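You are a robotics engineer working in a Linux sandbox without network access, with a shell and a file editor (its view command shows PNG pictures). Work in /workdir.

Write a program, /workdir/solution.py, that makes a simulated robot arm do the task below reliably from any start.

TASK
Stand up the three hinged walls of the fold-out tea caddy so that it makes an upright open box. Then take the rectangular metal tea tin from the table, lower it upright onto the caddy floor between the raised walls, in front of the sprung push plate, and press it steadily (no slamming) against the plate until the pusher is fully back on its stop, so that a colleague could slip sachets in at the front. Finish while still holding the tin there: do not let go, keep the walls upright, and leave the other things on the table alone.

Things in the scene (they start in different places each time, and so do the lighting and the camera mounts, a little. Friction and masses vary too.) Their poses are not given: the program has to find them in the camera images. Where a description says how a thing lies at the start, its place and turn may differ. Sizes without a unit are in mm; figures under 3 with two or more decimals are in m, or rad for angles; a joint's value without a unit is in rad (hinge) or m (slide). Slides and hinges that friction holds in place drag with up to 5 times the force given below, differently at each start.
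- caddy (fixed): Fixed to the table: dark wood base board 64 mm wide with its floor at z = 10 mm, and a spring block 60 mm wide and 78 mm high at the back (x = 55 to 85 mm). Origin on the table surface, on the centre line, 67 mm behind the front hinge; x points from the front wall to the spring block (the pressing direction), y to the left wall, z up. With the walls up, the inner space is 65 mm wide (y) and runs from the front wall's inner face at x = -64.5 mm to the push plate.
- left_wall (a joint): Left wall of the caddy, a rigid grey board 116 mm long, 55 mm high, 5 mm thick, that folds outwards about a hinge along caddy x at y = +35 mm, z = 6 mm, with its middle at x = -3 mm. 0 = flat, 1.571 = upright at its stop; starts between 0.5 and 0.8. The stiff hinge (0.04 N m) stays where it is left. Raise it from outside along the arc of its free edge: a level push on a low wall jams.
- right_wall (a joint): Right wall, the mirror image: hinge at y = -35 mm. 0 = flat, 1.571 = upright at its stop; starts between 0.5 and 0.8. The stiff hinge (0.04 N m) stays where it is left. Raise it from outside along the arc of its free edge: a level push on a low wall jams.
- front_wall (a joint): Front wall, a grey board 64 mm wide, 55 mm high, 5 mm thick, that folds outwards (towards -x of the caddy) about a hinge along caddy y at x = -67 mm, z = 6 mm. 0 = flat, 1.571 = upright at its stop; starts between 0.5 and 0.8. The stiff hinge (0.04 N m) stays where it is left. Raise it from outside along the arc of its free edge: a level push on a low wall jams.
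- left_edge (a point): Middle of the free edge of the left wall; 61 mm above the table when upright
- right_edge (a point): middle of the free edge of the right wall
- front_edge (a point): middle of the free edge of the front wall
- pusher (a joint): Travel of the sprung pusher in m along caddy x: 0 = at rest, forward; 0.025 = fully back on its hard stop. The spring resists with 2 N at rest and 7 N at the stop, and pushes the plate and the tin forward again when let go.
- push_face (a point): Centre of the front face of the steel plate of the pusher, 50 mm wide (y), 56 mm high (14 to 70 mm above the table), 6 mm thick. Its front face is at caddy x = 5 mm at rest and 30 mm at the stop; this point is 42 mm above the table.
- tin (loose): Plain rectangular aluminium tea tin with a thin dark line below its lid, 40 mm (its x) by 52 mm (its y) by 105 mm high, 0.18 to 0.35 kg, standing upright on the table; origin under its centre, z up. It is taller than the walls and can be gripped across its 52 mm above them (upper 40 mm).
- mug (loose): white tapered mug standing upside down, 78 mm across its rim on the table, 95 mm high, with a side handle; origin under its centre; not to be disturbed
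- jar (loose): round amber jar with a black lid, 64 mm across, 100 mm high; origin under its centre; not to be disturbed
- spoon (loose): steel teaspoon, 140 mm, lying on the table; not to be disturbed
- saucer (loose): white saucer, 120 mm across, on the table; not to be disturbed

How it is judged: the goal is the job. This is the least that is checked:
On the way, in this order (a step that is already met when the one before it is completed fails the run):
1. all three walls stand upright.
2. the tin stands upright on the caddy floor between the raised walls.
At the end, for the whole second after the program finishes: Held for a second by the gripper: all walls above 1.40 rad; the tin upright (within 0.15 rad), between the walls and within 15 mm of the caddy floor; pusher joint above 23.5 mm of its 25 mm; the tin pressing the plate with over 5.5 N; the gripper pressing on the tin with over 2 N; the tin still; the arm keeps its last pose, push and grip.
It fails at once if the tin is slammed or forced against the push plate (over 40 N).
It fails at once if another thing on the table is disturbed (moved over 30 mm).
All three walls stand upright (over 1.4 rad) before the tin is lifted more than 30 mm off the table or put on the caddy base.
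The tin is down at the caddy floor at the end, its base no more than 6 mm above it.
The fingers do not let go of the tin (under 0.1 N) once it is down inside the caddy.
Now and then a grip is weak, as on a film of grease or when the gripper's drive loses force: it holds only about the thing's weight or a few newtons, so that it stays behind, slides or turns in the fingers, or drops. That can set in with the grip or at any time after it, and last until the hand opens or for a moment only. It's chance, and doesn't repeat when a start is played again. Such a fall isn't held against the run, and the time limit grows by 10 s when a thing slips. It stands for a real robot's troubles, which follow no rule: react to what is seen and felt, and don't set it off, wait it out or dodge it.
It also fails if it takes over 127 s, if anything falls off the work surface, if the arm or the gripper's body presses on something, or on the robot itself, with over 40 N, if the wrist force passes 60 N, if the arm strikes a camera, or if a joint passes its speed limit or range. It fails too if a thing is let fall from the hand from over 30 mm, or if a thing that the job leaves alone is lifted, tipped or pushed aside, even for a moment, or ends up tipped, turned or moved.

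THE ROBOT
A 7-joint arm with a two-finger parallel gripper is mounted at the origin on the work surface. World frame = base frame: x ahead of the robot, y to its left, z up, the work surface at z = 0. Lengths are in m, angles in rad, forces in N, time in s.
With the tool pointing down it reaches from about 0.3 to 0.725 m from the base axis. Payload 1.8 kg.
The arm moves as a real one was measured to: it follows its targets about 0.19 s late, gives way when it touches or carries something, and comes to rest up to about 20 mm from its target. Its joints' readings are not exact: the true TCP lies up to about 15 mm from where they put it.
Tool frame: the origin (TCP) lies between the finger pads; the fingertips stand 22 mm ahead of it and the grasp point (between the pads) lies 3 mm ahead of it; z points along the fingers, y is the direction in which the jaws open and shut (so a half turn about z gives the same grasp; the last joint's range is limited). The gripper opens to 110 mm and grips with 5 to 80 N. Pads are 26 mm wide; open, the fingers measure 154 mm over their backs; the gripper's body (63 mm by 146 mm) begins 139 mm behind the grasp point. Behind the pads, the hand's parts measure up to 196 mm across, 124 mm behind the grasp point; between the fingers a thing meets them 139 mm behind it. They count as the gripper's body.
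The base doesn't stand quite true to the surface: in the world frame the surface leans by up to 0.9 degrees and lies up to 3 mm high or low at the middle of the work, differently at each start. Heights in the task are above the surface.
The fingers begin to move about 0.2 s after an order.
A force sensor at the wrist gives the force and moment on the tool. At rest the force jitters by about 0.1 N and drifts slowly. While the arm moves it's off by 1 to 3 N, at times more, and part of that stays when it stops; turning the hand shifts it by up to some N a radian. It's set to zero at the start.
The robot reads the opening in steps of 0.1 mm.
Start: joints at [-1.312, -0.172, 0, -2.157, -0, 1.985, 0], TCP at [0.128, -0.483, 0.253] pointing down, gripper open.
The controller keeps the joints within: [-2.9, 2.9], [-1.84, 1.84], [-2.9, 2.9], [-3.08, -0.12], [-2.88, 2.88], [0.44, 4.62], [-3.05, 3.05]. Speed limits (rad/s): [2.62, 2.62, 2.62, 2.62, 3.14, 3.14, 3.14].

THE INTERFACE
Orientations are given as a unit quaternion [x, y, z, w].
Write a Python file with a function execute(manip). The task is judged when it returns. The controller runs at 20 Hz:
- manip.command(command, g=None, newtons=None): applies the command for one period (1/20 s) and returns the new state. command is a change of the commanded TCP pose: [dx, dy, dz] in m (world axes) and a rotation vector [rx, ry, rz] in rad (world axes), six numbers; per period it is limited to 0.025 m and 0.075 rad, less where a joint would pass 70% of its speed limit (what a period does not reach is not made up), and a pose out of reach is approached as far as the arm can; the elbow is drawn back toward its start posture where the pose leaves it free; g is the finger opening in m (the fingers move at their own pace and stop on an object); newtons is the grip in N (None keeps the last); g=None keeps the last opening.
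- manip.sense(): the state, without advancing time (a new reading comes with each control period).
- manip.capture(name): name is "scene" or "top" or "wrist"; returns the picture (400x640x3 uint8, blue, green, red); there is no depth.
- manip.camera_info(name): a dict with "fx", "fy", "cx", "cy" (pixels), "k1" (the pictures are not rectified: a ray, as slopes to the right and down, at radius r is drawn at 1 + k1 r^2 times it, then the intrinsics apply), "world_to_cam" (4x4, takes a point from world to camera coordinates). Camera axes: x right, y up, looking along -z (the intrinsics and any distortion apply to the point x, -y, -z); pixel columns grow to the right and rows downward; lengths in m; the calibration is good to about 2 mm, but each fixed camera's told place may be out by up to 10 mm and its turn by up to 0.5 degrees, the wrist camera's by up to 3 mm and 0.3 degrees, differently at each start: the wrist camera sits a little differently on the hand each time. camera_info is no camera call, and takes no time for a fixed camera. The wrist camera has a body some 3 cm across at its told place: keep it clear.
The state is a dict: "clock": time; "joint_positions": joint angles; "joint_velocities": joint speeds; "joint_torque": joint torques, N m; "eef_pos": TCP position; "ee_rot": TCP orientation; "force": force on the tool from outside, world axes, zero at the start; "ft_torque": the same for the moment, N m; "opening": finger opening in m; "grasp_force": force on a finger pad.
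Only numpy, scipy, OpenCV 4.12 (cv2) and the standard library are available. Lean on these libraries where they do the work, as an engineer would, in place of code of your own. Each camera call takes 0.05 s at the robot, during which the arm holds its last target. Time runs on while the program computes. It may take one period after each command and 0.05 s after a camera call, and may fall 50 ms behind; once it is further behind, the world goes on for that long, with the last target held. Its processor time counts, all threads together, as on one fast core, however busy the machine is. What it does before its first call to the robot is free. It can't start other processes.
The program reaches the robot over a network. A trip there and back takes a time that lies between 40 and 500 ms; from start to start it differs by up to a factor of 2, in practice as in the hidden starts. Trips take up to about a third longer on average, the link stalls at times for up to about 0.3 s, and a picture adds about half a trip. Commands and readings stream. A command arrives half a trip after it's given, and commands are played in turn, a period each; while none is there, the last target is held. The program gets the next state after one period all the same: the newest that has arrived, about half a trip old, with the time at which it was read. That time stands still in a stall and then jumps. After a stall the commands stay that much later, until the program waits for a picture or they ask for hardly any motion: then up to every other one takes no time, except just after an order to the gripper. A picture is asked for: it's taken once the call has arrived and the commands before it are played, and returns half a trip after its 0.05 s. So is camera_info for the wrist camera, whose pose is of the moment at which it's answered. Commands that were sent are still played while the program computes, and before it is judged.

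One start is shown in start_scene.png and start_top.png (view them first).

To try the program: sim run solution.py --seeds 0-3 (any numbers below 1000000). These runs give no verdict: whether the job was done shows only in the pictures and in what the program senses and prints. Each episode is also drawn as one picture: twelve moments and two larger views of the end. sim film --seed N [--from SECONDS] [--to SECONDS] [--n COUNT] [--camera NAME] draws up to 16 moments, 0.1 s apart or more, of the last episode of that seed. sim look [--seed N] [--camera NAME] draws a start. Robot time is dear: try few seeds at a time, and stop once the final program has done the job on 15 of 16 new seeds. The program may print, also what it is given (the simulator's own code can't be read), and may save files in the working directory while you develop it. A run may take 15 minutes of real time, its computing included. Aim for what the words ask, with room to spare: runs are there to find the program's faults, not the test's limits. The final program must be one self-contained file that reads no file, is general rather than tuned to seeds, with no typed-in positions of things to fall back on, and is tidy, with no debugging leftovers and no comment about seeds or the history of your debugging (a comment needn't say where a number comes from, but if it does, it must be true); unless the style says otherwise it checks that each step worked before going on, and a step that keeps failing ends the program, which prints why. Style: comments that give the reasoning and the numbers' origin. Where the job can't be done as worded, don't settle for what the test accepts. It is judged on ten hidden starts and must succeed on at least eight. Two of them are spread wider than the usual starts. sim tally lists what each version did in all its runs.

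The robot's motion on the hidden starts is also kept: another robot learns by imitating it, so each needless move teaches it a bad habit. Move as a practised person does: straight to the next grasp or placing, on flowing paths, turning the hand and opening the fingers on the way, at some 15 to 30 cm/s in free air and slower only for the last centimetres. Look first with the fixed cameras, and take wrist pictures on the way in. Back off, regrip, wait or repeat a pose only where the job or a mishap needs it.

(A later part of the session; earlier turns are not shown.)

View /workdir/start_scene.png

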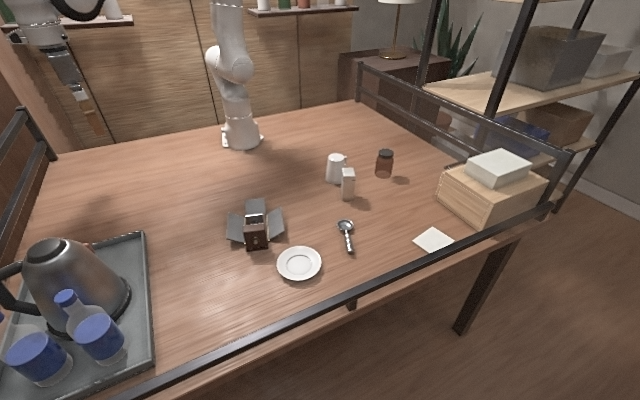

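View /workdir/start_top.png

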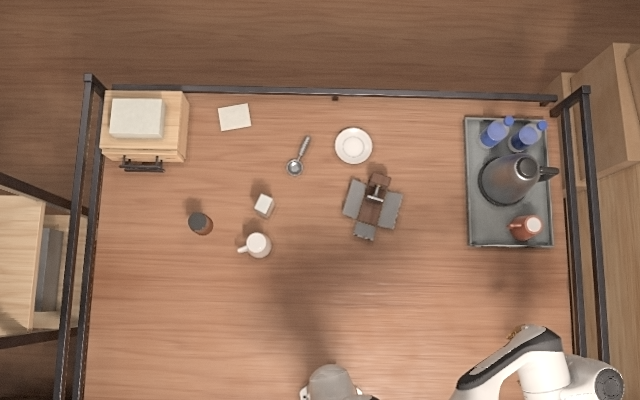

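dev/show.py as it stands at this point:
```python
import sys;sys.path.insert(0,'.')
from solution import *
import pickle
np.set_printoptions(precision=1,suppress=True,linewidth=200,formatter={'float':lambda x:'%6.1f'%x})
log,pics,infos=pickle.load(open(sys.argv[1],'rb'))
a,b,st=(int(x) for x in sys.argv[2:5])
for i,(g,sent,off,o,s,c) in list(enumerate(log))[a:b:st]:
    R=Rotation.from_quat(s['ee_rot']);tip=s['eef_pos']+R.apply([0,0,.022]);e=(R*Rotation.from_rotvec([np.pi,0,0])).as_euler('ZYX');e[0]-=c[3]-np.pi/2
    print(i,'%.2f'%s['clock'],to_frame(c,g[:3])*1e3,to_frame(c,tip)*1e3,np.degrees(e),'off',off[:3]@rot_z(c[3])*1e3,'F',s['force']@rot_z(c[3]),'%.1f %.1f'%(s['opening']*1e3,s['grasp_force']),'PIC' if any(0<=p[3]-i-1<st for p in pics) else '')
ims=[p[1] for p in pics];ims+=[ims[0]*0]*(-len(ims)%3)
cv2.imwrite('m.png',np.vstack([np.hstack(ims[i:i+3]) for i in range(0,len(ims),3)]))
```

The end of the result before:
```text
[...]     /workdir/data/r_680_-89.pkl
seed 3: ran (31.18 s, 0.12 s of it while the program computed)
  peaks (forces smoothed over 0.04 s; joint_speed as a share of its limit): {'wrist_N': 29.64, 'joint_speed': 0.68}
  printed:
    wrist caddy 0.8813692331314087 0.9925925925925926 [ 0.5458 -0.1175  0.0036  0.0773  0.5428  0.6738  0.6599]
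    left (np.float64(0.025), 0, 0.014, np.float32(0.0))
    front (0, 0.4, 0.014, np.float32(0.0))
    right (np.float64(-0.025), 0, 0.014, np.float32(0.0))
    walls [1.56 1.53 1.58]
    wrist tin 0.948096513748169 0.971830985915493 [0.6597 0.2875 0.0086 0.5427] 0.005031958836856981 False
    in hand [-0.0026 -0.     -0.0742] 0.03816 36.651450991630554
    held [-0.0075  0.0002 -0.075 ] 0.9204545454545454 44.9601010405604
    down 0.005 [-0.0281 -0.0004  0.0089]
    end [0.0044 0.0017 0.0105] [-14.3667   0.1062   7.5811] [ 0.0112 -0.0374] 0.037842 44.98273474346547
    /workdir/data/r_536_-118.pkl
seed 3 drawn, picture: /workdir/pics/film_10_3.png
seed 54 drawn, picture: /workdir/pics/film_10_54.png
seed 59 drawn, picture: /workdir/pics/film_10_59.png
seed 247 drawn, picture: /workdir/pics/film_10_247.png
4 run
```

```bash
cd /workdir; python3 dev/show.py data/r_536_-118.pkl 70 250 3 | cut -c1-175; echo; python3 dev/show.py data/r_643_-63.pkl 65 200 3;  python3 dev/show.py data/r_643_-63.pkl 430 700 4
```

View /workdir/m.png

```text
70 5.22 [ -25.0  106.9   10.5] [ -36.9   70.1  134.0] [  -1.2    0.0    0.1] off [  -6.7    2.2   -2.0] F [   0.0   -2.2    0.5] 0.4 0.0 
73 5.34 [ -25.0   96.4   12.0] [ -32.8   83.5  119.4] [  -0.8    0.2   -0.1] off [  -6.7    2.2   -2.0] F [  -0.4   -0.2    0.2] 0.4 0.0 
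76 5.51 [ -25.0   87.2   20.0] [ -26.4   98.4   96.1] [  -0.3   -0.1   -0.0] off [  -6.7    2.2   -2.0] F [  -0.1   -0.0   -1.2] 0.4 0.0 
79 5.65 [ -25.0   78.7   27.2] [ -23.6  109.5   71.0] [   0.0   -0.2   -0.1] off [  -6.7    2.2   -2.0] F [   0.7    1.1    0.7] 0.4 0.0 
82 5.78 [ -25.0   70.0   33.1] [ -23.3  112.2   49.6] [   0.1   -0.1   -0.3] off [  -6.7    2.2   -2.0] F [   0.6   -0.3   -0.6] 0.4 0.0 
85 5.92 [ -25.0   60.4   37.6] [ -23.7  109.6   27.8] [  -0.0    0.0   -0.4] off [  -6.7    2.2   -2.0] F [  -1.3    1.5   -1.1] 0.4 0.0 
88 6.05 [ -25.0   50.0   39.4] [ -24.1  105.4   16.0] [  -0.3    0.2   -0.5] off [  -6.7    2.2   -2.0] F [  -0.5   -0.4   -0.4] 0.4 0.0 
91 6.27 [ -25.0   40.0   40.0] [ -24.1  100.5   12.8] [  -0.8    0.1   -0.6] off [  -6.7    2.2   -2.0] F [  -1.8    6.3   -1.2] 0.4 3.0 
94 6.42 [ -25.0   33.2   40.0] [ -24.0   99.8   13.3] [  -0.8    0.2   -0.5] off [  -6.7    2.2   -2.0] F [  -2.4    9.4   -0.2] 0.4 4.6 
97 6.56 [ -25.0   32.5   40.0] [ -24.1   97.3   17.1] [  -0.8    0.4   -0.6] off [  -6.7    2.2   -2.0] F [  -3.5   11.0    1.8] 0.4 5.3 
100 6.68 [ -25.0   54.5   44.0] [ -24.4   92.2   23.2] [  -0.8    0.4   -0.7] off [  -6.7    2.2   -2.0] F [  -4.6   12.2    3.7] 0.4 5.5 
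103 6.84 [ -25.0   59.3   65.6] [ -23.6   79.0   32.0] [  -0.8    0.0   -0.4] off [  -6.7    2.2   -2.0] F [  -4.9    9.9    5.8] 0.4 6.5 
106 7.02 [ -34.1   57.3   79.8] [ -22.5   57.9   37.7] [  -1.0   -0.4   -0.0] off [  -6.7    2.2   -2.0] F [  -0.7    3.0    1.9] 0.4 2.1 
109 7.15 [ -61.5   41.7   79.3] [ -22.6   53.8   38.0] [  -0.9   -0.1    0.1] off [  -6.7    2.2   -2.0] F [  -0.6    8.4    0.8] 0.4 4.2 
112 7.30 [ -88.9   26.0   78.8] [ -22.6   53.9   38.0] [  -0.8   -0.1    0.1] off [  -6.7    2.2   -2.0] F [  -2.0    7.1    2.0] 0.4 3.6 
115 7.46 [-116.3   10.4   78.3] [ -22.3   54.3   38.2] [  -0.7   -0.2    0.0] off [  -6.7    2.2   -2.0] F [  -1.4    1.6   -1.5] 0.4 0.8 
118 7.62 [-134.5    0.0   70.5] [ -18.5   54.3   45.2] [  -0.5   -0.5    0.4] off [  -6.7    2.2   -2.0] F [   0.0   -0.0   -1.7] 0.4 0.0 
121 7.76 [-134.5    0.0   47.9] [ -15.4   53.4   60.1] [  -0.6   -0.9    1.4] off [  -6.7    2.2   -2.0] F [   0.8    0.5   -0.2] 0.4 0.0 
124 7.88 [-134.5    0.0   25.4] [ -21.3   48.5   71.5] [  -0.7   -0.7    3.5] off [  -6.7    2.2   -2.0] F [   1.8    0.2    2.0] 0.4 0.0 
127 8.06 [-131.0    0.0   10.9] [ -45.7   30.2   75.4] [  -0.8   -0.2    8.8] off [  -6.7    2.2   -2.0] F [   1.4   -0.4    0.1] 0.4 0.0 
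130 8.18 [-120.5    0.0   12.4] [ -70.4   13.3   73.7] [  -1.1   -0.1   12.8] off [  -6.7    2.2   -2.0] F [   0.3   -1.8   -0.6] 0.4 0.0 
133 8.32 [-113.2    0.0   20.8] [-102.7   -5.9   70.5] [  -1.4   -0.4   17.7] off [  -6.7    2.2   -2.0] F [  -1.0   -1.7    0.9] 0.4 0.0 
136 8.48 [-104.9    0.0   28.8] [-125.3  -11.1   61.6] [  -1.5   -0.5   21.2] off [  -6.7    2.2   -2.0] F [  -1.4   -1.2    0.5] 0.4 0.0 
139 8.63 [ -94.3    0.0   35.0] [-130.5   -2.9   48.0] [  -1.2    0.3   23.0] off [  -6.7    2.2   -2.0] F [  -1.1    0.2   -0.1] 0.4 0.0 
142 8.77 [ -82.6    0.0   38.7] [-130.6    4.3   34.1] [  -0.9    0.9   23.6] off [  -6.7    2.2   -2.0] F [  -1.0    0.8   -0.8] 0.4 0.0 
145 8.95 [ -71.3    0.0   40.0] [-129.0    8.2   19.7] [  -0.6    0.9   23.0] off [  -6.7    2.2   -2.0] F [  -0.3   -0.1   -1.3] 0.4 0.0 
148 9.00 [ -61.5    0.0   40.0] [-126.4    8.1   19.0] [  -0.5    0.7   22.9] off [  -6.7    2.2   -2.0] F [   0.2   -0.3   -1.7] 0.4 0.0 
151 9.24 [ -60.8    0.0   40.0] [-117.4    4.6   23.1] [   0.0   -0.4   22.6] off [  -6.7    2.2   -2.0] F [  -9.2    1.4    1.6] 0.4 4.5 
154 9.37 [ -75.2    0.0   42.7] [-116.0    4.6   24.8] [   0.1   -0.4   22.2] off [  -6.7    2.2   -2.0] F [ -11.4    1.6    3.0] 0.4 5.6 
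157 9.57 [ -85.7    0.0   58.4] [-111.3    4.4   29.1] [  -0.1   -0.0   21.9] off [  -6.7    2.2   -2.0] F [ -23.2    2.5   18.0] 0.4 12.9 
160 9.71 [ -90.5    0.0   80.0] [-100.6    3.6   36.2] [  -0.1    0.1   22.6] off [  -6.7    2.2   -2.0] F [ -10.1    1.4    5.4] 0.4 4.5 
163 9.85 [ -74.1  -26.7   79.5] [ -81.8    2.7   44.4] [   0.2   -0.2   23.3] off [  -6.7    2.2   -2.0] F [  -3.0    0.1   -0.1] 0.4 1.8 
166 9.92 [ -57.8  -53.5   79.0] [ -76.0    2.4   44.8] [   0.4   -0.4   23.2] off [  -6.7    2.2   -2.0] F [  -8.2    1.4    5.0] 0.4 5.6 
169 10.15 [ -41.4  -80.2   78.5] [ -76.6    1.7   42.0] [   0.2   -0.4   22.6] off [  -6.7    2.2   -2.0] F [  -7.0    2.5    2.9] 0.4 3.6 
172 10.28 [ -25.0 -107.0   78.0] [ -77.0    0.1   43.7] [   0.2   -0.9   22.1] off [  -6.7    2.2   -2.0] F [  -0.8   -0.1   -1.2] 0.4 0.6 
175 10.44 [ -25.0 -107.0   55.3] [ -76.6   -5.1   56.4] [   0.1   -1.3   21.8] off [  -6.7    2.2   -2.0] F [  -1.9   -0.3   -1.7] 0.4 0.0 
178 10.59 [ -25.0 -107.0   32.7] [ -76.6  -11.6   72.4] [   0.2   -0.8   20.4] off [  -6.7    2.2   -2.0] F [  -1.8    0.2   -0.8] 0.4 0.0 
181 10.73 [ -25.0 -107.0   10.0] [ -70.0  -26.8   86.9] [   0.4   -0.4   17.4] off [  -6.7    2.2   -2.0] F [   0.4    0.8   -1.4] 0.4 0.0 
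184 10.92 [ -25.0  -96.5   11.5] [ -54.2  -56.3   98.6] [   0.3   -0.2   11.7] off [  -6.7    2.2   -2.0] F [  -0.9   -1.4    0.8] 0.4 0.0 
187 11.06 [ -25.0  -88.1   17.6] [ -39.3  -80.2   97.9] [   0.1   -0.2    7.0] off [  -6.7    2.2   -2.0] F [  -0.0    0.4    2.2] 0.4 0.0 
190 11.19 [ -25.0  -80.7   26.1] [ -26.2  -96.9   86.0] [   0.0   -0.4    4.0] off [  -6.7    2.2   -2.0] F [   1.5    0.0    0.5] 0.4 0.0 
193 11.33 [ -25.0  -70.4   33.3] [ -21.9 -103.2   61.4] [   0.1   -0.3    1.9] off [  -6.7    2.2   -2.0] F [  -0.2   -0.4   -0.0] 0.4 0.0 
196 11.47 [ -25.0  -58.9   38.0] [ -25.1 -102.9   35.9] [   0.1   -0.1    0.4] off [  -6.7    2.2   -2.0] F [  -1.4   -0.0   -1.7] 0.4 0.0 
199 11.64 [ -25.0  -46.5   40.0] [ -25.6  -99.9   17.5] [   0.1   -0.0   -0.3] off [  -6.7    2.2   -2.0] F [   0.3   -1.3   -1.5] 0.4 0.0 
202 11.74 [ -25.0  -36.7   40.0] [ -23.9  -95.4   14.8] [   0.1    0.1   -0.3] off [  -6.7    2.2   -2.0] F [  -0.3    0.7   -1.9] 0.4 0.0 
205 11.90 [ -25.0  -33.0   40.0] [ -19.9  -90.1   17.1] [   0.1   -0.1   -0.2] off [  -6.7    2.2   -2.0] F [  -0.0   -2.2   -1.2] 0.4 0.9 
208 12.07 [ -25.0  -39.8   41.3] [ -15.2  -87.6   23.9] [   0.0   -0.6    0.3] off [  -6.7    2.2   -2.0] F [  -1.2   -3.6   -1.7] 0.4 1.2 
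211 12.22 [ -25.0  -56.1   51.2] [ -13.1  -81.4   30.6] [  -0.0   -0.8    0.6] off [  -6.7    2.2   -2.0] F [  -2.6   -3.8    0.6] 0.4 1.5 
214 12.37 [ -25.0  -60.9   72.8] [ -12.2  -71.5   37.2] [  -0.1   -0.8    0.7] off [  -6.7    2.2   -2.0] F [  -1.8   -3.1    0.3] 0.4 1.4 
217 12.53 [ -20.0  -50.0  110.0] [ -11.0  -57.8   41.6] [  -0.1   -0.7    0.9] off [  -6.7    2.2   -2.0] F [  -0.8   -3.0    1.4] 0.4 1.1 
220 12.68 [ -23.7   -8.7  121.2] [ -10.7  -47.2   42.7] [  -0.0   -0.5    0.9] off [  -6.7    2.2   -2.0] F [   0.2   -9.7   -1.8] 0.4 6.7 
223 12.83 [ -27.5   32.5  132.5] [ -11.0  -47.8   42.9] [  -0.0   -0.8    0.9] off [  -6.7    2.2   -2.0] F [   0.9   -2.8   -0.9] 0.4 1.2 
226 12.98 [ -30.0   60.0  140.0] [ -12.3  -49.4   43.9] [  -0.2   -0.7    0.8] off [  -6.7    2.2   -2.0] F [   0.6    0.6   -1.2] 0.4 0.0 
229 13.13 [ -30.0   60.0  140.0] [ -14.7  -55.2   52.7] [  -0.9   -0.6    0.6] off [  -6.7    2.2   -2.0] F [  -0.4   -0.3   -1.0] 0.4 0.0 
232 13.26 [ -30.0   60.0  140.0] [ -13.9  -57.9   70.4] [  -1.2   -0.4    0.7] off [  -6.7    2.2   -2.0] F [  -2.0   -2.6   -2.4] 0.4 0.0 
235 13.35 [ -30.0   60.0  140.0] [ -11.7  -53.2   87.4] [  -0.8   -0.2    0.8] off [  -6.7    2.2   -2.0] F [  -0.4   -3.0    1.6] 0.4 0.0 
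238 13.58 [ -30.0   60.0  140.0] [  -5.7   -5.5  125.7] [  -0.1    0.2    1.1] off [  -6.7    2.2   -2.0] F [  -1.0   -1.3   -2.6] 0.4 0.0 PIC
241 14.44 [  -5.0   88.2  142.5] [ -16.1   62.1  142.3] [   0.0    0.2    0.6] off [   7.2    4.4    0.3] F [   0.1   -0.1   -0.5] 0.4 0.0 
244 14.59 [  11.7  127.4  142.8] [ -16.1   62.1  142.3] [   0.0    0.2    0.6] off [   7.2    4.4    0.3] F [  -0.1   -0.0   -0.5] 0.4 0.0 
247 14.74 [  28.4  166.5  143.1] [ -16.1   62.1  142.3] [   0.0    0.2    0.6] off [   7.2    4.4    0.3] F [  -0.3    0.0   -0.6] 0.4 0.0 

65 4.68 [ -12.1   77.3  114.8] [ -43.3   58.1  137.1] [  -1.8    0.1    0.7] off [  -1.1   -0.2   -3.8] F [   0.4    0.3    0.3] 0.4 0.0 
68 4.90 [  19.2   97.2   92.7] [ -43.3   58.2  137.1] [  -1.8    0.1    0.7] off [  -1.1   -0.2   -3.8] F [   0.2    0.1    0.4] 0.4 0.0 
71 5.03 [  40.0  110.5   70.4] [ -43.3   58.0  137.1] [  -1.8    0.1    0.7] off [  -1.1   -0.2   -3.8] F [   0.1    0.1    0.2] 0.4 0.0 
74 5.16 [  40.0  110.5   47.8] [ -43.0   57.5  136.9] [  -1.8   -0.0    0.7] off [  -1.1   -0.2   -3.8] F [  -0.3   -0.3    0.1] 0.4 0.0 
77 5.33 [  40.0  110.5   25.1] [ -37.2   62.6  134.4] [  -1.5    0.0    0.7] off [  -1.1   -0.2   -3.8] F [  -1.0   -0.7   -0.6] 0.4 0.0 
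80 5.48 [  40.0  107.0   10.5] [ -17.9   78.9  123.3] [  -0.8    0.2    0.8] off [  -1.1   -0.2   -3.8] F [  -1.3   -1.6    1.2] 0.4 0.0 
83 5.65 [  40.0   96.5   12.0] [   9.8  101.1   99.8] [  -0.0    0.5    0.5] off [  -1.1   -0.2   -3.8] F [   0.7    2.4    0.6] 0.4 0.0 
86 5.81 [  40.0   87.3   19.9] [  25.4  113.4   70.6] [   0.3    0.7   -0.3] off [  -1.1   -0.2   -3.8] F [   1.2   -0.2   -0.8] 0.4 0.0 
89 5.92 [  40.0   78.8   27.1] [  27.8  114.7   51.1] [   0.2    0.6   -1.2] off [  -1.1   -0.2   -3.8] F [   1.2   -0.4    0.3] 0.4 0.0 
92 6.08 [  40.0   70.1   33.1] [  29.5  111.6   29.5] [  -0.0    0.4   -1.5] off [  -1.1   -0.2   -3.8] F [   0.7   -0.2   -1.0] 0.4 0.0 
95 6.26 [  40.0   60.5   37.5] [  30.8  105.1   14.3] [  -0.4   -0.0   -1.6] off [  -1.1   -0.2   -3.8] F [  -0.6   -0.4   -0.5] 0.4 0.0 
98 6.39 [  40.0   50.0   39.4] [  31.9  101.1   12.9] [  -0.8   -0.0   -1.5] off [  -1.1   -0.2   -3.8] F [  -0.3    2.6    0.0] 0.4 1.1 
101 6.54 [  40.0   40.0   40.0] [  33.8   99.7   14.8] [  -0.9    0.2   -1.4] off [  -1.1   -0.2   -3.8] F [  -2.7    5.4    1.0] 0.4 2.6 
104 6.66 [  40.0   33.2   40.0] [  35.4   97.1   18.5] [  -1.0    0.5   -1.2] off [  -1.1   -0.2   -3.8] F [  -2.4    5.1    1.9] 0.4 2.9 
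107 6.79 [  40.0   32.5   40.0] [  37.3   90.7   25.2] [  -1.0    0.6   -0.9] off [  -1.1   -0.2   -3.8] F [  -1.6    4.0    0.4] 0.4 2.1 
110 6.96 [  40.0   54.5   44.0] [  41.0   74.6   33.1] [  -0.9    0.0   -0.3] off [  -1.1   -0.2   -3.8] F [  -1.3    2.2    1.7] 0.4 1.4 
113 7.15 [  40.0   59.3   65.6] [  42.5   55.7   36.4] [  -1.0   -0.5   -0.2] off [  -1.1   -0.2   -3.8] F [  -0.8    2.3    1.2] 0.4 1.0 
116 7.28 [  27.3   58.0   79.9] [  42.4   55.1   36.5] [  -0.9    0.2   -0.2] off [  -1.1   -0.2   -3.8] F [  -0.3    6.4    0.2] 0.4 3.2 
119 7.45 [ -11.0   44.6   79.4] [  42.3   55.2   36.6] [  -0.9    0.6   -0.3] off [  -1.1   -0.2   -3.8] F [  -0.4    6.3    0.9] 0.4 3.2 
122 7.59 [ -49.2   31.2   79.0] [  42.3   55.7   36.8] [  -0.8    0.6   -0.3] off [  -1.1   -0.2   -3.8] F [  -0.4    3.1   -0.7] 0.4 1.6 
125 7.72 [ -87.5   17.9   78.6] [  42.7   56.1   39.5] [  -0.6    0.2   -0.3] off [  -1.1   -0.2   -3.8] F [  -0.1   -0.4   -1.3] 0.4 0.0 
128 7.90 [-125.7    4.5   78.1] [  45.4   58.0   56.0] [  -0.3   -0.3    0.4] off [  -1.1   -0.2   -3.8] F [   0.6    0.4   -0.7] 0.4 0.0 
131 7.96 [-138.5    0.0   62.9] [  45.0   58.2   63.2] [  -0.2   -0.4    0.8] off [  -1.1   -0.2   -3.8] F [   1.2   -0.4    0.4] 0.4 0.0 
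134 8.18 [-138.5    0.0   40.2] [  37.0   50.0   86.5] [  -0.5   -0.7    6.8] off [  -1.1   -0.2   -3.8] F [   1.2   -1.2   -1.3] 0.4 0.0 
137 8.35 [-138.5    0.0   17.6] [  33.2   34.3  122.1] [  -0.8   -0.6   15.0] off [  -1.1   -0.2   -3.8] F [   3.7   -2.1    6.3] 0.4 0.0 
140 8.50 [-131.5    0.0   11.0] [ -23.2   23.4  103.4] [  -0.9   -0.8   13.8] off [  -1.1   -0.2   -3.8] F [  -1.3   -3.1    1.2] 0.4 0.0 
143 8.65 [-121.4    0.0   14.7] [ -69.8   17.4   74.7] [  -0.7   -0.3   15.6] off [  -1.1   -0.2   -3.8] F [  -1.7    0.9   -0.4] 0.4 0.0 
146 8.81 [-112.2    0.0   22.6] [-109.5    6.4   61.2] [  -0.7   -0.2   18.7] off [  -1.1   -0.2   -3.8] F [  -2.7   -0.8    0.3] 0.4 0.0 
149 8.93 [-104.0    0.0   29.4] [-128.7    0.1   53.9] [  -0.9   -0.3   20.1] off [  -1.1   -0.2   -3.8] F [  -2.6   -0.8    0.1] 0.4 0.0 
152 9.10 [ -94.9    0.0   34.6] [-140.2   -0.4   38.9] [  -0.9   -0.2   21.1] off [  -1.1   -0.2   -3.8] F [  -0.2    0.7    0.9] 0.4 0.0 
155 9.26 [ -85.0    0.0   38.2] [-141.0    1.0   23.8] [  -0.8   -0.1   21.4] off [  -1.1   -0.2   -3.8] F [  -1.0    0.1    0.1] 0.4 0.0 
158 9.40 [ -74.5    0.0   40.0] [-138.5    1.0   15.0] [  -0.8   -0.2   21.1] off [  -1.1   -0.2   -3.8] F [  -0.7   -0.6   -0.7] 0.4 0.0 
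161 9.56 [ -64.7    0.0   40.0] [-125.8    0.6   18.4] [  -0.6   -0.3   21.8] off [  -1.1   -0.2   -3.8] F [  -1.0   -0.4    0.2] 0.4 0.6 
164 9.69 [ -61.0    0.0   40.0] [-124.9    0.4   19.1] [  -0.1   -0.3   21.1] off [  -1.1   -0.2   -3.8] F [  -9.0   -1.0    3.5] 0.4 4.7 
167 9.82 [ -67.8    0.0   41.3] [-124.8    0.2   19.2] [  -0.0   -0.3   20.3] off [  -1.1   -0.2   -3.8] F [ -11.6    0.2    4.0] 0.4 6.0 
170 10.00 [ -84.1    0.0   51.2] [-124.3   -0.0   19.9] [  -0.0   -0.2   19.2] off [  -1.1   -0.2   -3.8] F [ -16.2   -0.3    4.9] 0.4 8.3 
173 10.16 [ -88.9    0.0   72.8] [-123.5   -0.2   21.2] [  -0.0   -0.0   18.2] off [  -1.1   -0.2   -3.8] F [ -20.6    0.0    8.8] 0.4 11.2 
176 10.30 [ -79.6  -18.2   79.7] [-122.4   -0.4   22.8] [  -0.0    0.1   17.5] off [  -1.1   -0.2   -3.8] F [ -25.6   -1.5   12.8] 0.4 13.8 
179 10.46 [ -63.2  -45.4   79.2] [-120.5   -0.5   25.5] [  -0.0    0.2   17.0] off [  -1.1   -0.2   -3.8] F [ -27.5   -1.4   16.3] 0.4 15.4 
182 10.52 [ -46.8  -72.7   78.7] [-119.2   -0.6   27.3] [  -0.0    0.2   17.1] off [  -1.1   -0.2   -3.8] F [ -27.5   -1.1   17.3] 0.4 15.2 
185 10.76 [ -30.5 -100.0   78.2] [-103.9   -0.7   42.2] [   0.0   -0.0   19.1] off [  -1.1   -0.2   -3.8] F [  -3.1   -0.1    1.2] 0.4 1.8 
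188 10.86 [ -25.0 -109.1   62.9] [ -98.4   -0.7   46.7] [   0.0   -0.1   19.8] off [  -1.1   -0.2   -3.8] F [  -3.6    0.9   -0.9] 0.4 1.3 
191 11.04 [ -25.0 -109.1   40.2] [ -93.8   -1.9   57.4] [   0.1   -0.1   19.5] off [  -1.1   -0.2   -3.8] F [  -2.0    1.7   -1.7] 0.4 0.0 
194 11.17 [ -25.0 -109.1   17.6] [ -85.7  -10.9   70.8] [  -0.4    0.2   17.6] off [  -1.1   -0.2   -3.8] F [  -0.8   -1.0    0.6] 0.4 0.0 
197 11.34 [ -25.0 -102.1   11.0] [ -71.2  -38.7   88.9] [  -1.1    0.3   12.6] off [  -1.1   -0.2   -3.8] F [  -2.8    0.3    2.6] 0.4 0.0 
430 24.88 [ -42.1  128.9  197.0] [ -40.3  141.7   92.5] [  91.7   -0.8   -0.4] off [  -0.9    3.0   -4.1] F [  -1.4   -0.4   -2.2] 37.4 45.0 
434 25.08 [ -39.8  109.0  197.6] [ -37.8  140.7  124.8] [  91.7   -1.1   -0.6] off [  -0.9    3.0   -4.1] F [  -0.7   -0.4   -1.4] 37.4 45.0 
438 25.29 [ -37.4   89.2  198.2] [ -37.9  139.8  158.6] [  91.7   -1.2   -0.8] off [  -0.9    3.0   -4.1] F [   0.2    0.0   -0.8] 37.4 45.0 
442 25.48 [ -35.1   69.3  198.9] [ -37.7  135.3  183.6] [  90.4   -1.3   -1.0] off [  -0.6    2.7   -4.1] F [  -1.2   -0.1   -1.5] 37.4 45.0 
446 25.67 [ -32.7   49.4  199.5] [ -36.1  121.1  193.4] [  82.5   -1.4   -1.1] off [   0.1    1.9   -4.4] F [  -0.6    0.5   -2.3] 37.4 45.0 
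450 25.88 [ -30.4   29.5  200.1] [ -35.3   97.7  193.3] [  68.8   -1.5   -1.2] off [   0.3    1.4   -4.6] F [   0.4   -0.9   -0.3] 37.4 45.0 
454 26.03 [ -28.0    9.7  200.8] [ -35.1   83.0  193.4] [  58.8   -1.5   -1.1] off [   0.5    0.9   -4.8] F [   0.6   -1.0   -2.6] 37.4 45.0 
458 26.23 [ -28.0    9.7  200.8] [ -34.8   65.6  195.0] [  45.8   -1.5   -0.9] off [   0.5    0.5   -5.0] F [  -0.4   -1.0   -0.4] 37.4 45.0 
462 26.46 [ -28.0    9.7  200.8] [ -34.2   43.4  197.6] [  30.0   -1.5   -0.6] off [   0.5    0.0   -5.1] F [   0.3    0.1   -0.9] 37.4 45.0 
466 26.68 [ -28.0    9.7  200.8] [ -32.8   22.4  198.9] [  15.4   -1.5   -0.3] off [   0.4   -0.3   -5.2] F [   0.8   -0.1   -1.0] 37.4 45.0 PIC
470 27.49 [ -29.7    6.5  186.4] [ -29.9    5.7  199.2] [   1.8   -1.3   -0.1] off [  -1.5   -4.6   -6.7] F [  -0.1   -0.6   -1.5] 37.4 45.0 
474 27.61 [ -29.3    8.5  160.6] [ -29.9    5.6  199.2] [   1.8   -1.3   -0.1] off [  -1.5   -4.5   -6.7] F [   0.2   -0.6   -1.4] 37.4 45.0 
478 27.88 [ -29.3    8.5  148.4] [ -29.9    5.6  199.2] [   1.7   -1.3   -0.1] off [  -1.5   -4.5   -6.7] F [  -0.2   -0.6   -1.5] 37.4 45.0 
482 28.07 [ -29.3    8.5  136.2] [ -30.2    6.0  197.7] [   1.6   -1.2   -0.2] off [  -1.5   -4.5   -6.7] F [  -0.4   -0.5   -0.1] 37.4 45.0 
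486 28.28 [ -29.3    8.5  124.0] [ -31.6    7.2  184.6] [   0.8   -0.6   -1.0] off [  -1.7   -4.4   -6.7] F [  -0.2    0.2   -2.1] 37.4 45.0 
490 28.48 [ -29.3    8.5  111.7] [ -30.9    7.7  163.2] [   0.2   -0.2   -1.3] off [  -2.0   -4.4   -6.7] F [  -0.4   -0.1   -3.2] 37.4 45.0 
494 28.49 [ -29.0    8.5  102.0] [ -30.9    7.7  162.3] [   0.2   -0.2   -1.3] off [  -2.2   -4.5   -6.7] F [  -0.5    0.1   -2.6] 37.4 45.0 
498 28.91 [ -28.2    8.5   94.7] [ -30.7    8.3  136.6] [   0.1   -0.0   -1.3] off [  -2.3   -4.6   -6.7] F [  -0.8   -0.6   -1.4] 37.4 45.0 
502 29.11 [ -27.5    8.5   87.4] [ -30.2    8.5  133.5] [   0.1    0.0   -1.1] off [  -2.5   -4.6   -6.7] F [   0.4    0.1   -0.7] 37.4 45.0 
506 29.27 [ -27.3    8.5   85.6] [ -29.9    8.7  126.6] [   0.1    0.0   -0.9] off [  -2.5   -4.5   -6.7] F [  -0.2    0.9   -1.1] 37.4 45.0 
510 29.49 [ -27.3    8.5   85.6] [ -30.1    8.9  111.9] [   0.0    0.1   -0.8] off [  -2.6   -4.4   -6.7] F [  -0.1   -0.4   -2.0] 37.4 45.0 
514 29.70 [ -27.3    8.5   85.6] [ -29.6    9.1  101.9] [   0.0    0.1   -0.6] off [  -2.7   -4.3   -6.7] F [  -0.9   -0.3   -1.9] 37.4 45.0 
518 29.90 [ -27.3    8.5   85.6] [ -28.8    9.4   95.5] [  -0.0    0.2   -0.4] off [  -2.8   -4.2   -6.7] F [  -0.5    0.2   -2.1] 37.4 45.0 
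522 30.07 [ -27.3    8.5   85.6] [ -28.4    9.5   90.9] [  -0.0    0.2   -0.4] off [  -2.8   -4.0   -6.7] F [   0.2   -0.2   -1.8] 37.4 45.0 
526 30.30 [ -27.3    8.5   84.0] [ -27.7   10.0   89.7] [  -0.1    0.3   -0.2] off [  -2.9   -3.8   -6.7] F [  -0.2   -0.3   -1.1] 37.4 45.0 
530 30.50 [ -27.3    8.5   80.6] [ -27.2   10.0   89.8] [  -0.1    0.4   -0.2] off [  -2.7   -3.6   -6.7] F [  -0.1   -0.3   -1.7] 37.4 45.0 
534 30.71 [ -27.3    8.5   80.6] [ -26.9   10.2   89.7] [  -0.1    0.4   -0.1] off [  -2.6   -3.3   -6.7] F [  -0.5    0.0   -1.3] 37.4 45.0 
538 30.86 [ -27.3    8.5   80.6] [ -26.7   10.3   89.7] [  -0.1    0.5   -0.1] off [  -2.4   -3.1   -6.7] F [  -0.3    0.1   -1.6] 37.4 45.0 
542 31.09 [ -27.3    8.5   80.6] [ -26.6   10.6   89.6] [  -0.2    0.5   -0.1] off [  -2.3   -2.8   -6.7] F [  -0.5   -0.3   -0.2] 37.4 45.0 
546 31.29 [ -21.4    8.5   81.3] [ -26.6   10.9   89.4] [  -0.2    0.6   -0.0] off [  -2.2   -2.5   -6.7] F [  -0.6   -0.4    1.6] 37.4 45.0 
550 31.43 [ -13.5    8.5   82.2] [ -26.4   11.0   89.3] [  -0.2    0.6   -0.0] off [  -2.2   -2.1   -6.7] F [  -0.5   -0.6    1.8] 37.4 45.0 
554 31.68 [  -5.7    8.5   83.1] [ -26.4   11.1   89.3] [  -0.2    0.6    0.0] off [  -2.1   -1.8   -6.7] F [  -0.7   -0.7    1.9] 37.4 45.0 
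558 31.90 [   2.2    8.5   84.0] [ -26.3   11.1   89.4] [  -0.3    0.7    0.0] off [  -1.9   -1.5   -6.7] F [  -0.8   -0.6    1.6] 37.4 45.0 
562 32.09 [  10.1    8.5   84.9] [ -25.9   11.1   89.4] [  -0.3    0.7    0.1] off [  -1.8   -1.1   -6.7] F [  -0.4   -0.8    0.9] 37.4 45.0 
566 32.27 [  17.9    8.5   85.8] [ -25.0   11.4   89.5] [  -0.3    0.7    0.2] off [  -1.8   -0.6   -6.7] F [  -0.7   -0.9    0.3] 37.4 45.0 
570 32.50 [  25.8    8.5   86.7] [ -18.7   12.1   89.4] [  -0.2    0.7    0.4] off [  -1.8   -0.1   -6.7] F [  -4.2    0.0    3.3] 37.4 45.0 
574 32.71 [  33.7    8.5   87.6] [ -14.6   11.9   89.6] [  -0.2    0.7    0.2] off [  -1.8    0.4   -6.7] F [  -3.9   -0.5    1.9] 37.4 45.0 
578 32.88 [  36.7    8.5   87.6] [ -10.5   11.7   89.8] [  -0.1    0.6   -0.1] off [  -1.8    0.8   -6.7] F [  -5.5   -0.4    1.3] 37.4 45.0 
582 33.11 [  39.7    8.5   87.6] [  -4.8   11.3   90.0] [   0.0    0.5   -0.6] off [  -1.8    1.0   -6.7] F [  -5.8    0.2    1.6] 37.4 45.0 
586 33.29 [  42.7    8.5   87.6] [  -0.3   11.1   90.2] [   0.0    0.5   -1.0] off [  -1.8    1.1   -6.7] F [  -6.1   -0.2    1.9] 37.4 45.0 
590 33.48 [  45.7    8.5   87.6] [   4.3   10.9   90.3] [   0.0    0.4   -1.4] off [  -1.8    1.3   -6.7] F [  -7.6   -0.2    2.1] 37.4 45.0 
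594 33.68 [  48.7    8.5   87.6] [   5.3   10.8   90.5] [  -0.0    0.4   -2.1] off [  -1.8    1.5   -6.7] F [  -9.7    0.0    2.6] 37.4 45.0 
598 33.91 [  50.9    8.5   87.6] [   5.6   10.8   90.6] [  -0.0    0.4   -2.5] off [  -1.8    1.8   -6.7] F [ -10.9   -0.1    3.8] 37.4 45.0 
602 34.11 [  50.9    8.5   87.6] [   5.8   10.7   90.6] [  -0.0    0.4   -2.6] off [  -1.8    2.2   -6.7] F [ -12.3   -0.1    3.8] 37.4 45.0 
606 34.25 [  50.9    8.5   87.6] [   5.9   10.7   90.7] [  -0.0    0.3   -2.7] off [  -1.8    2.5   -6.7] F [ -12.7   -0.3    4.3] 37.4 45.0 
610 34.42 [  50.9    8.5   87.6] [   6.0   10.7   90.7] [  -0.0    0.3   -2.7] off [  -1.8    2.8   -6.7] F [ -13.6   -0.1    4.7] 37.4 45.1 
614 34.71 [  50.9    8.5   87.6] [   6.1   10.7   90.7] [  -0.0    0.3   -2.7] off [  -1.8    3.0   -6.7] F [ -14.1    0.0    4.8] 37.4 45.1 
618 34.88 [  50.9    8.5   87.6] [   6.1   10.6   90.7] [  -0.0    0.3   -2.7] off [  -1.8    3.2   -6.7] F [ -14.2    0.3    5.1] 37.4 45.1
```

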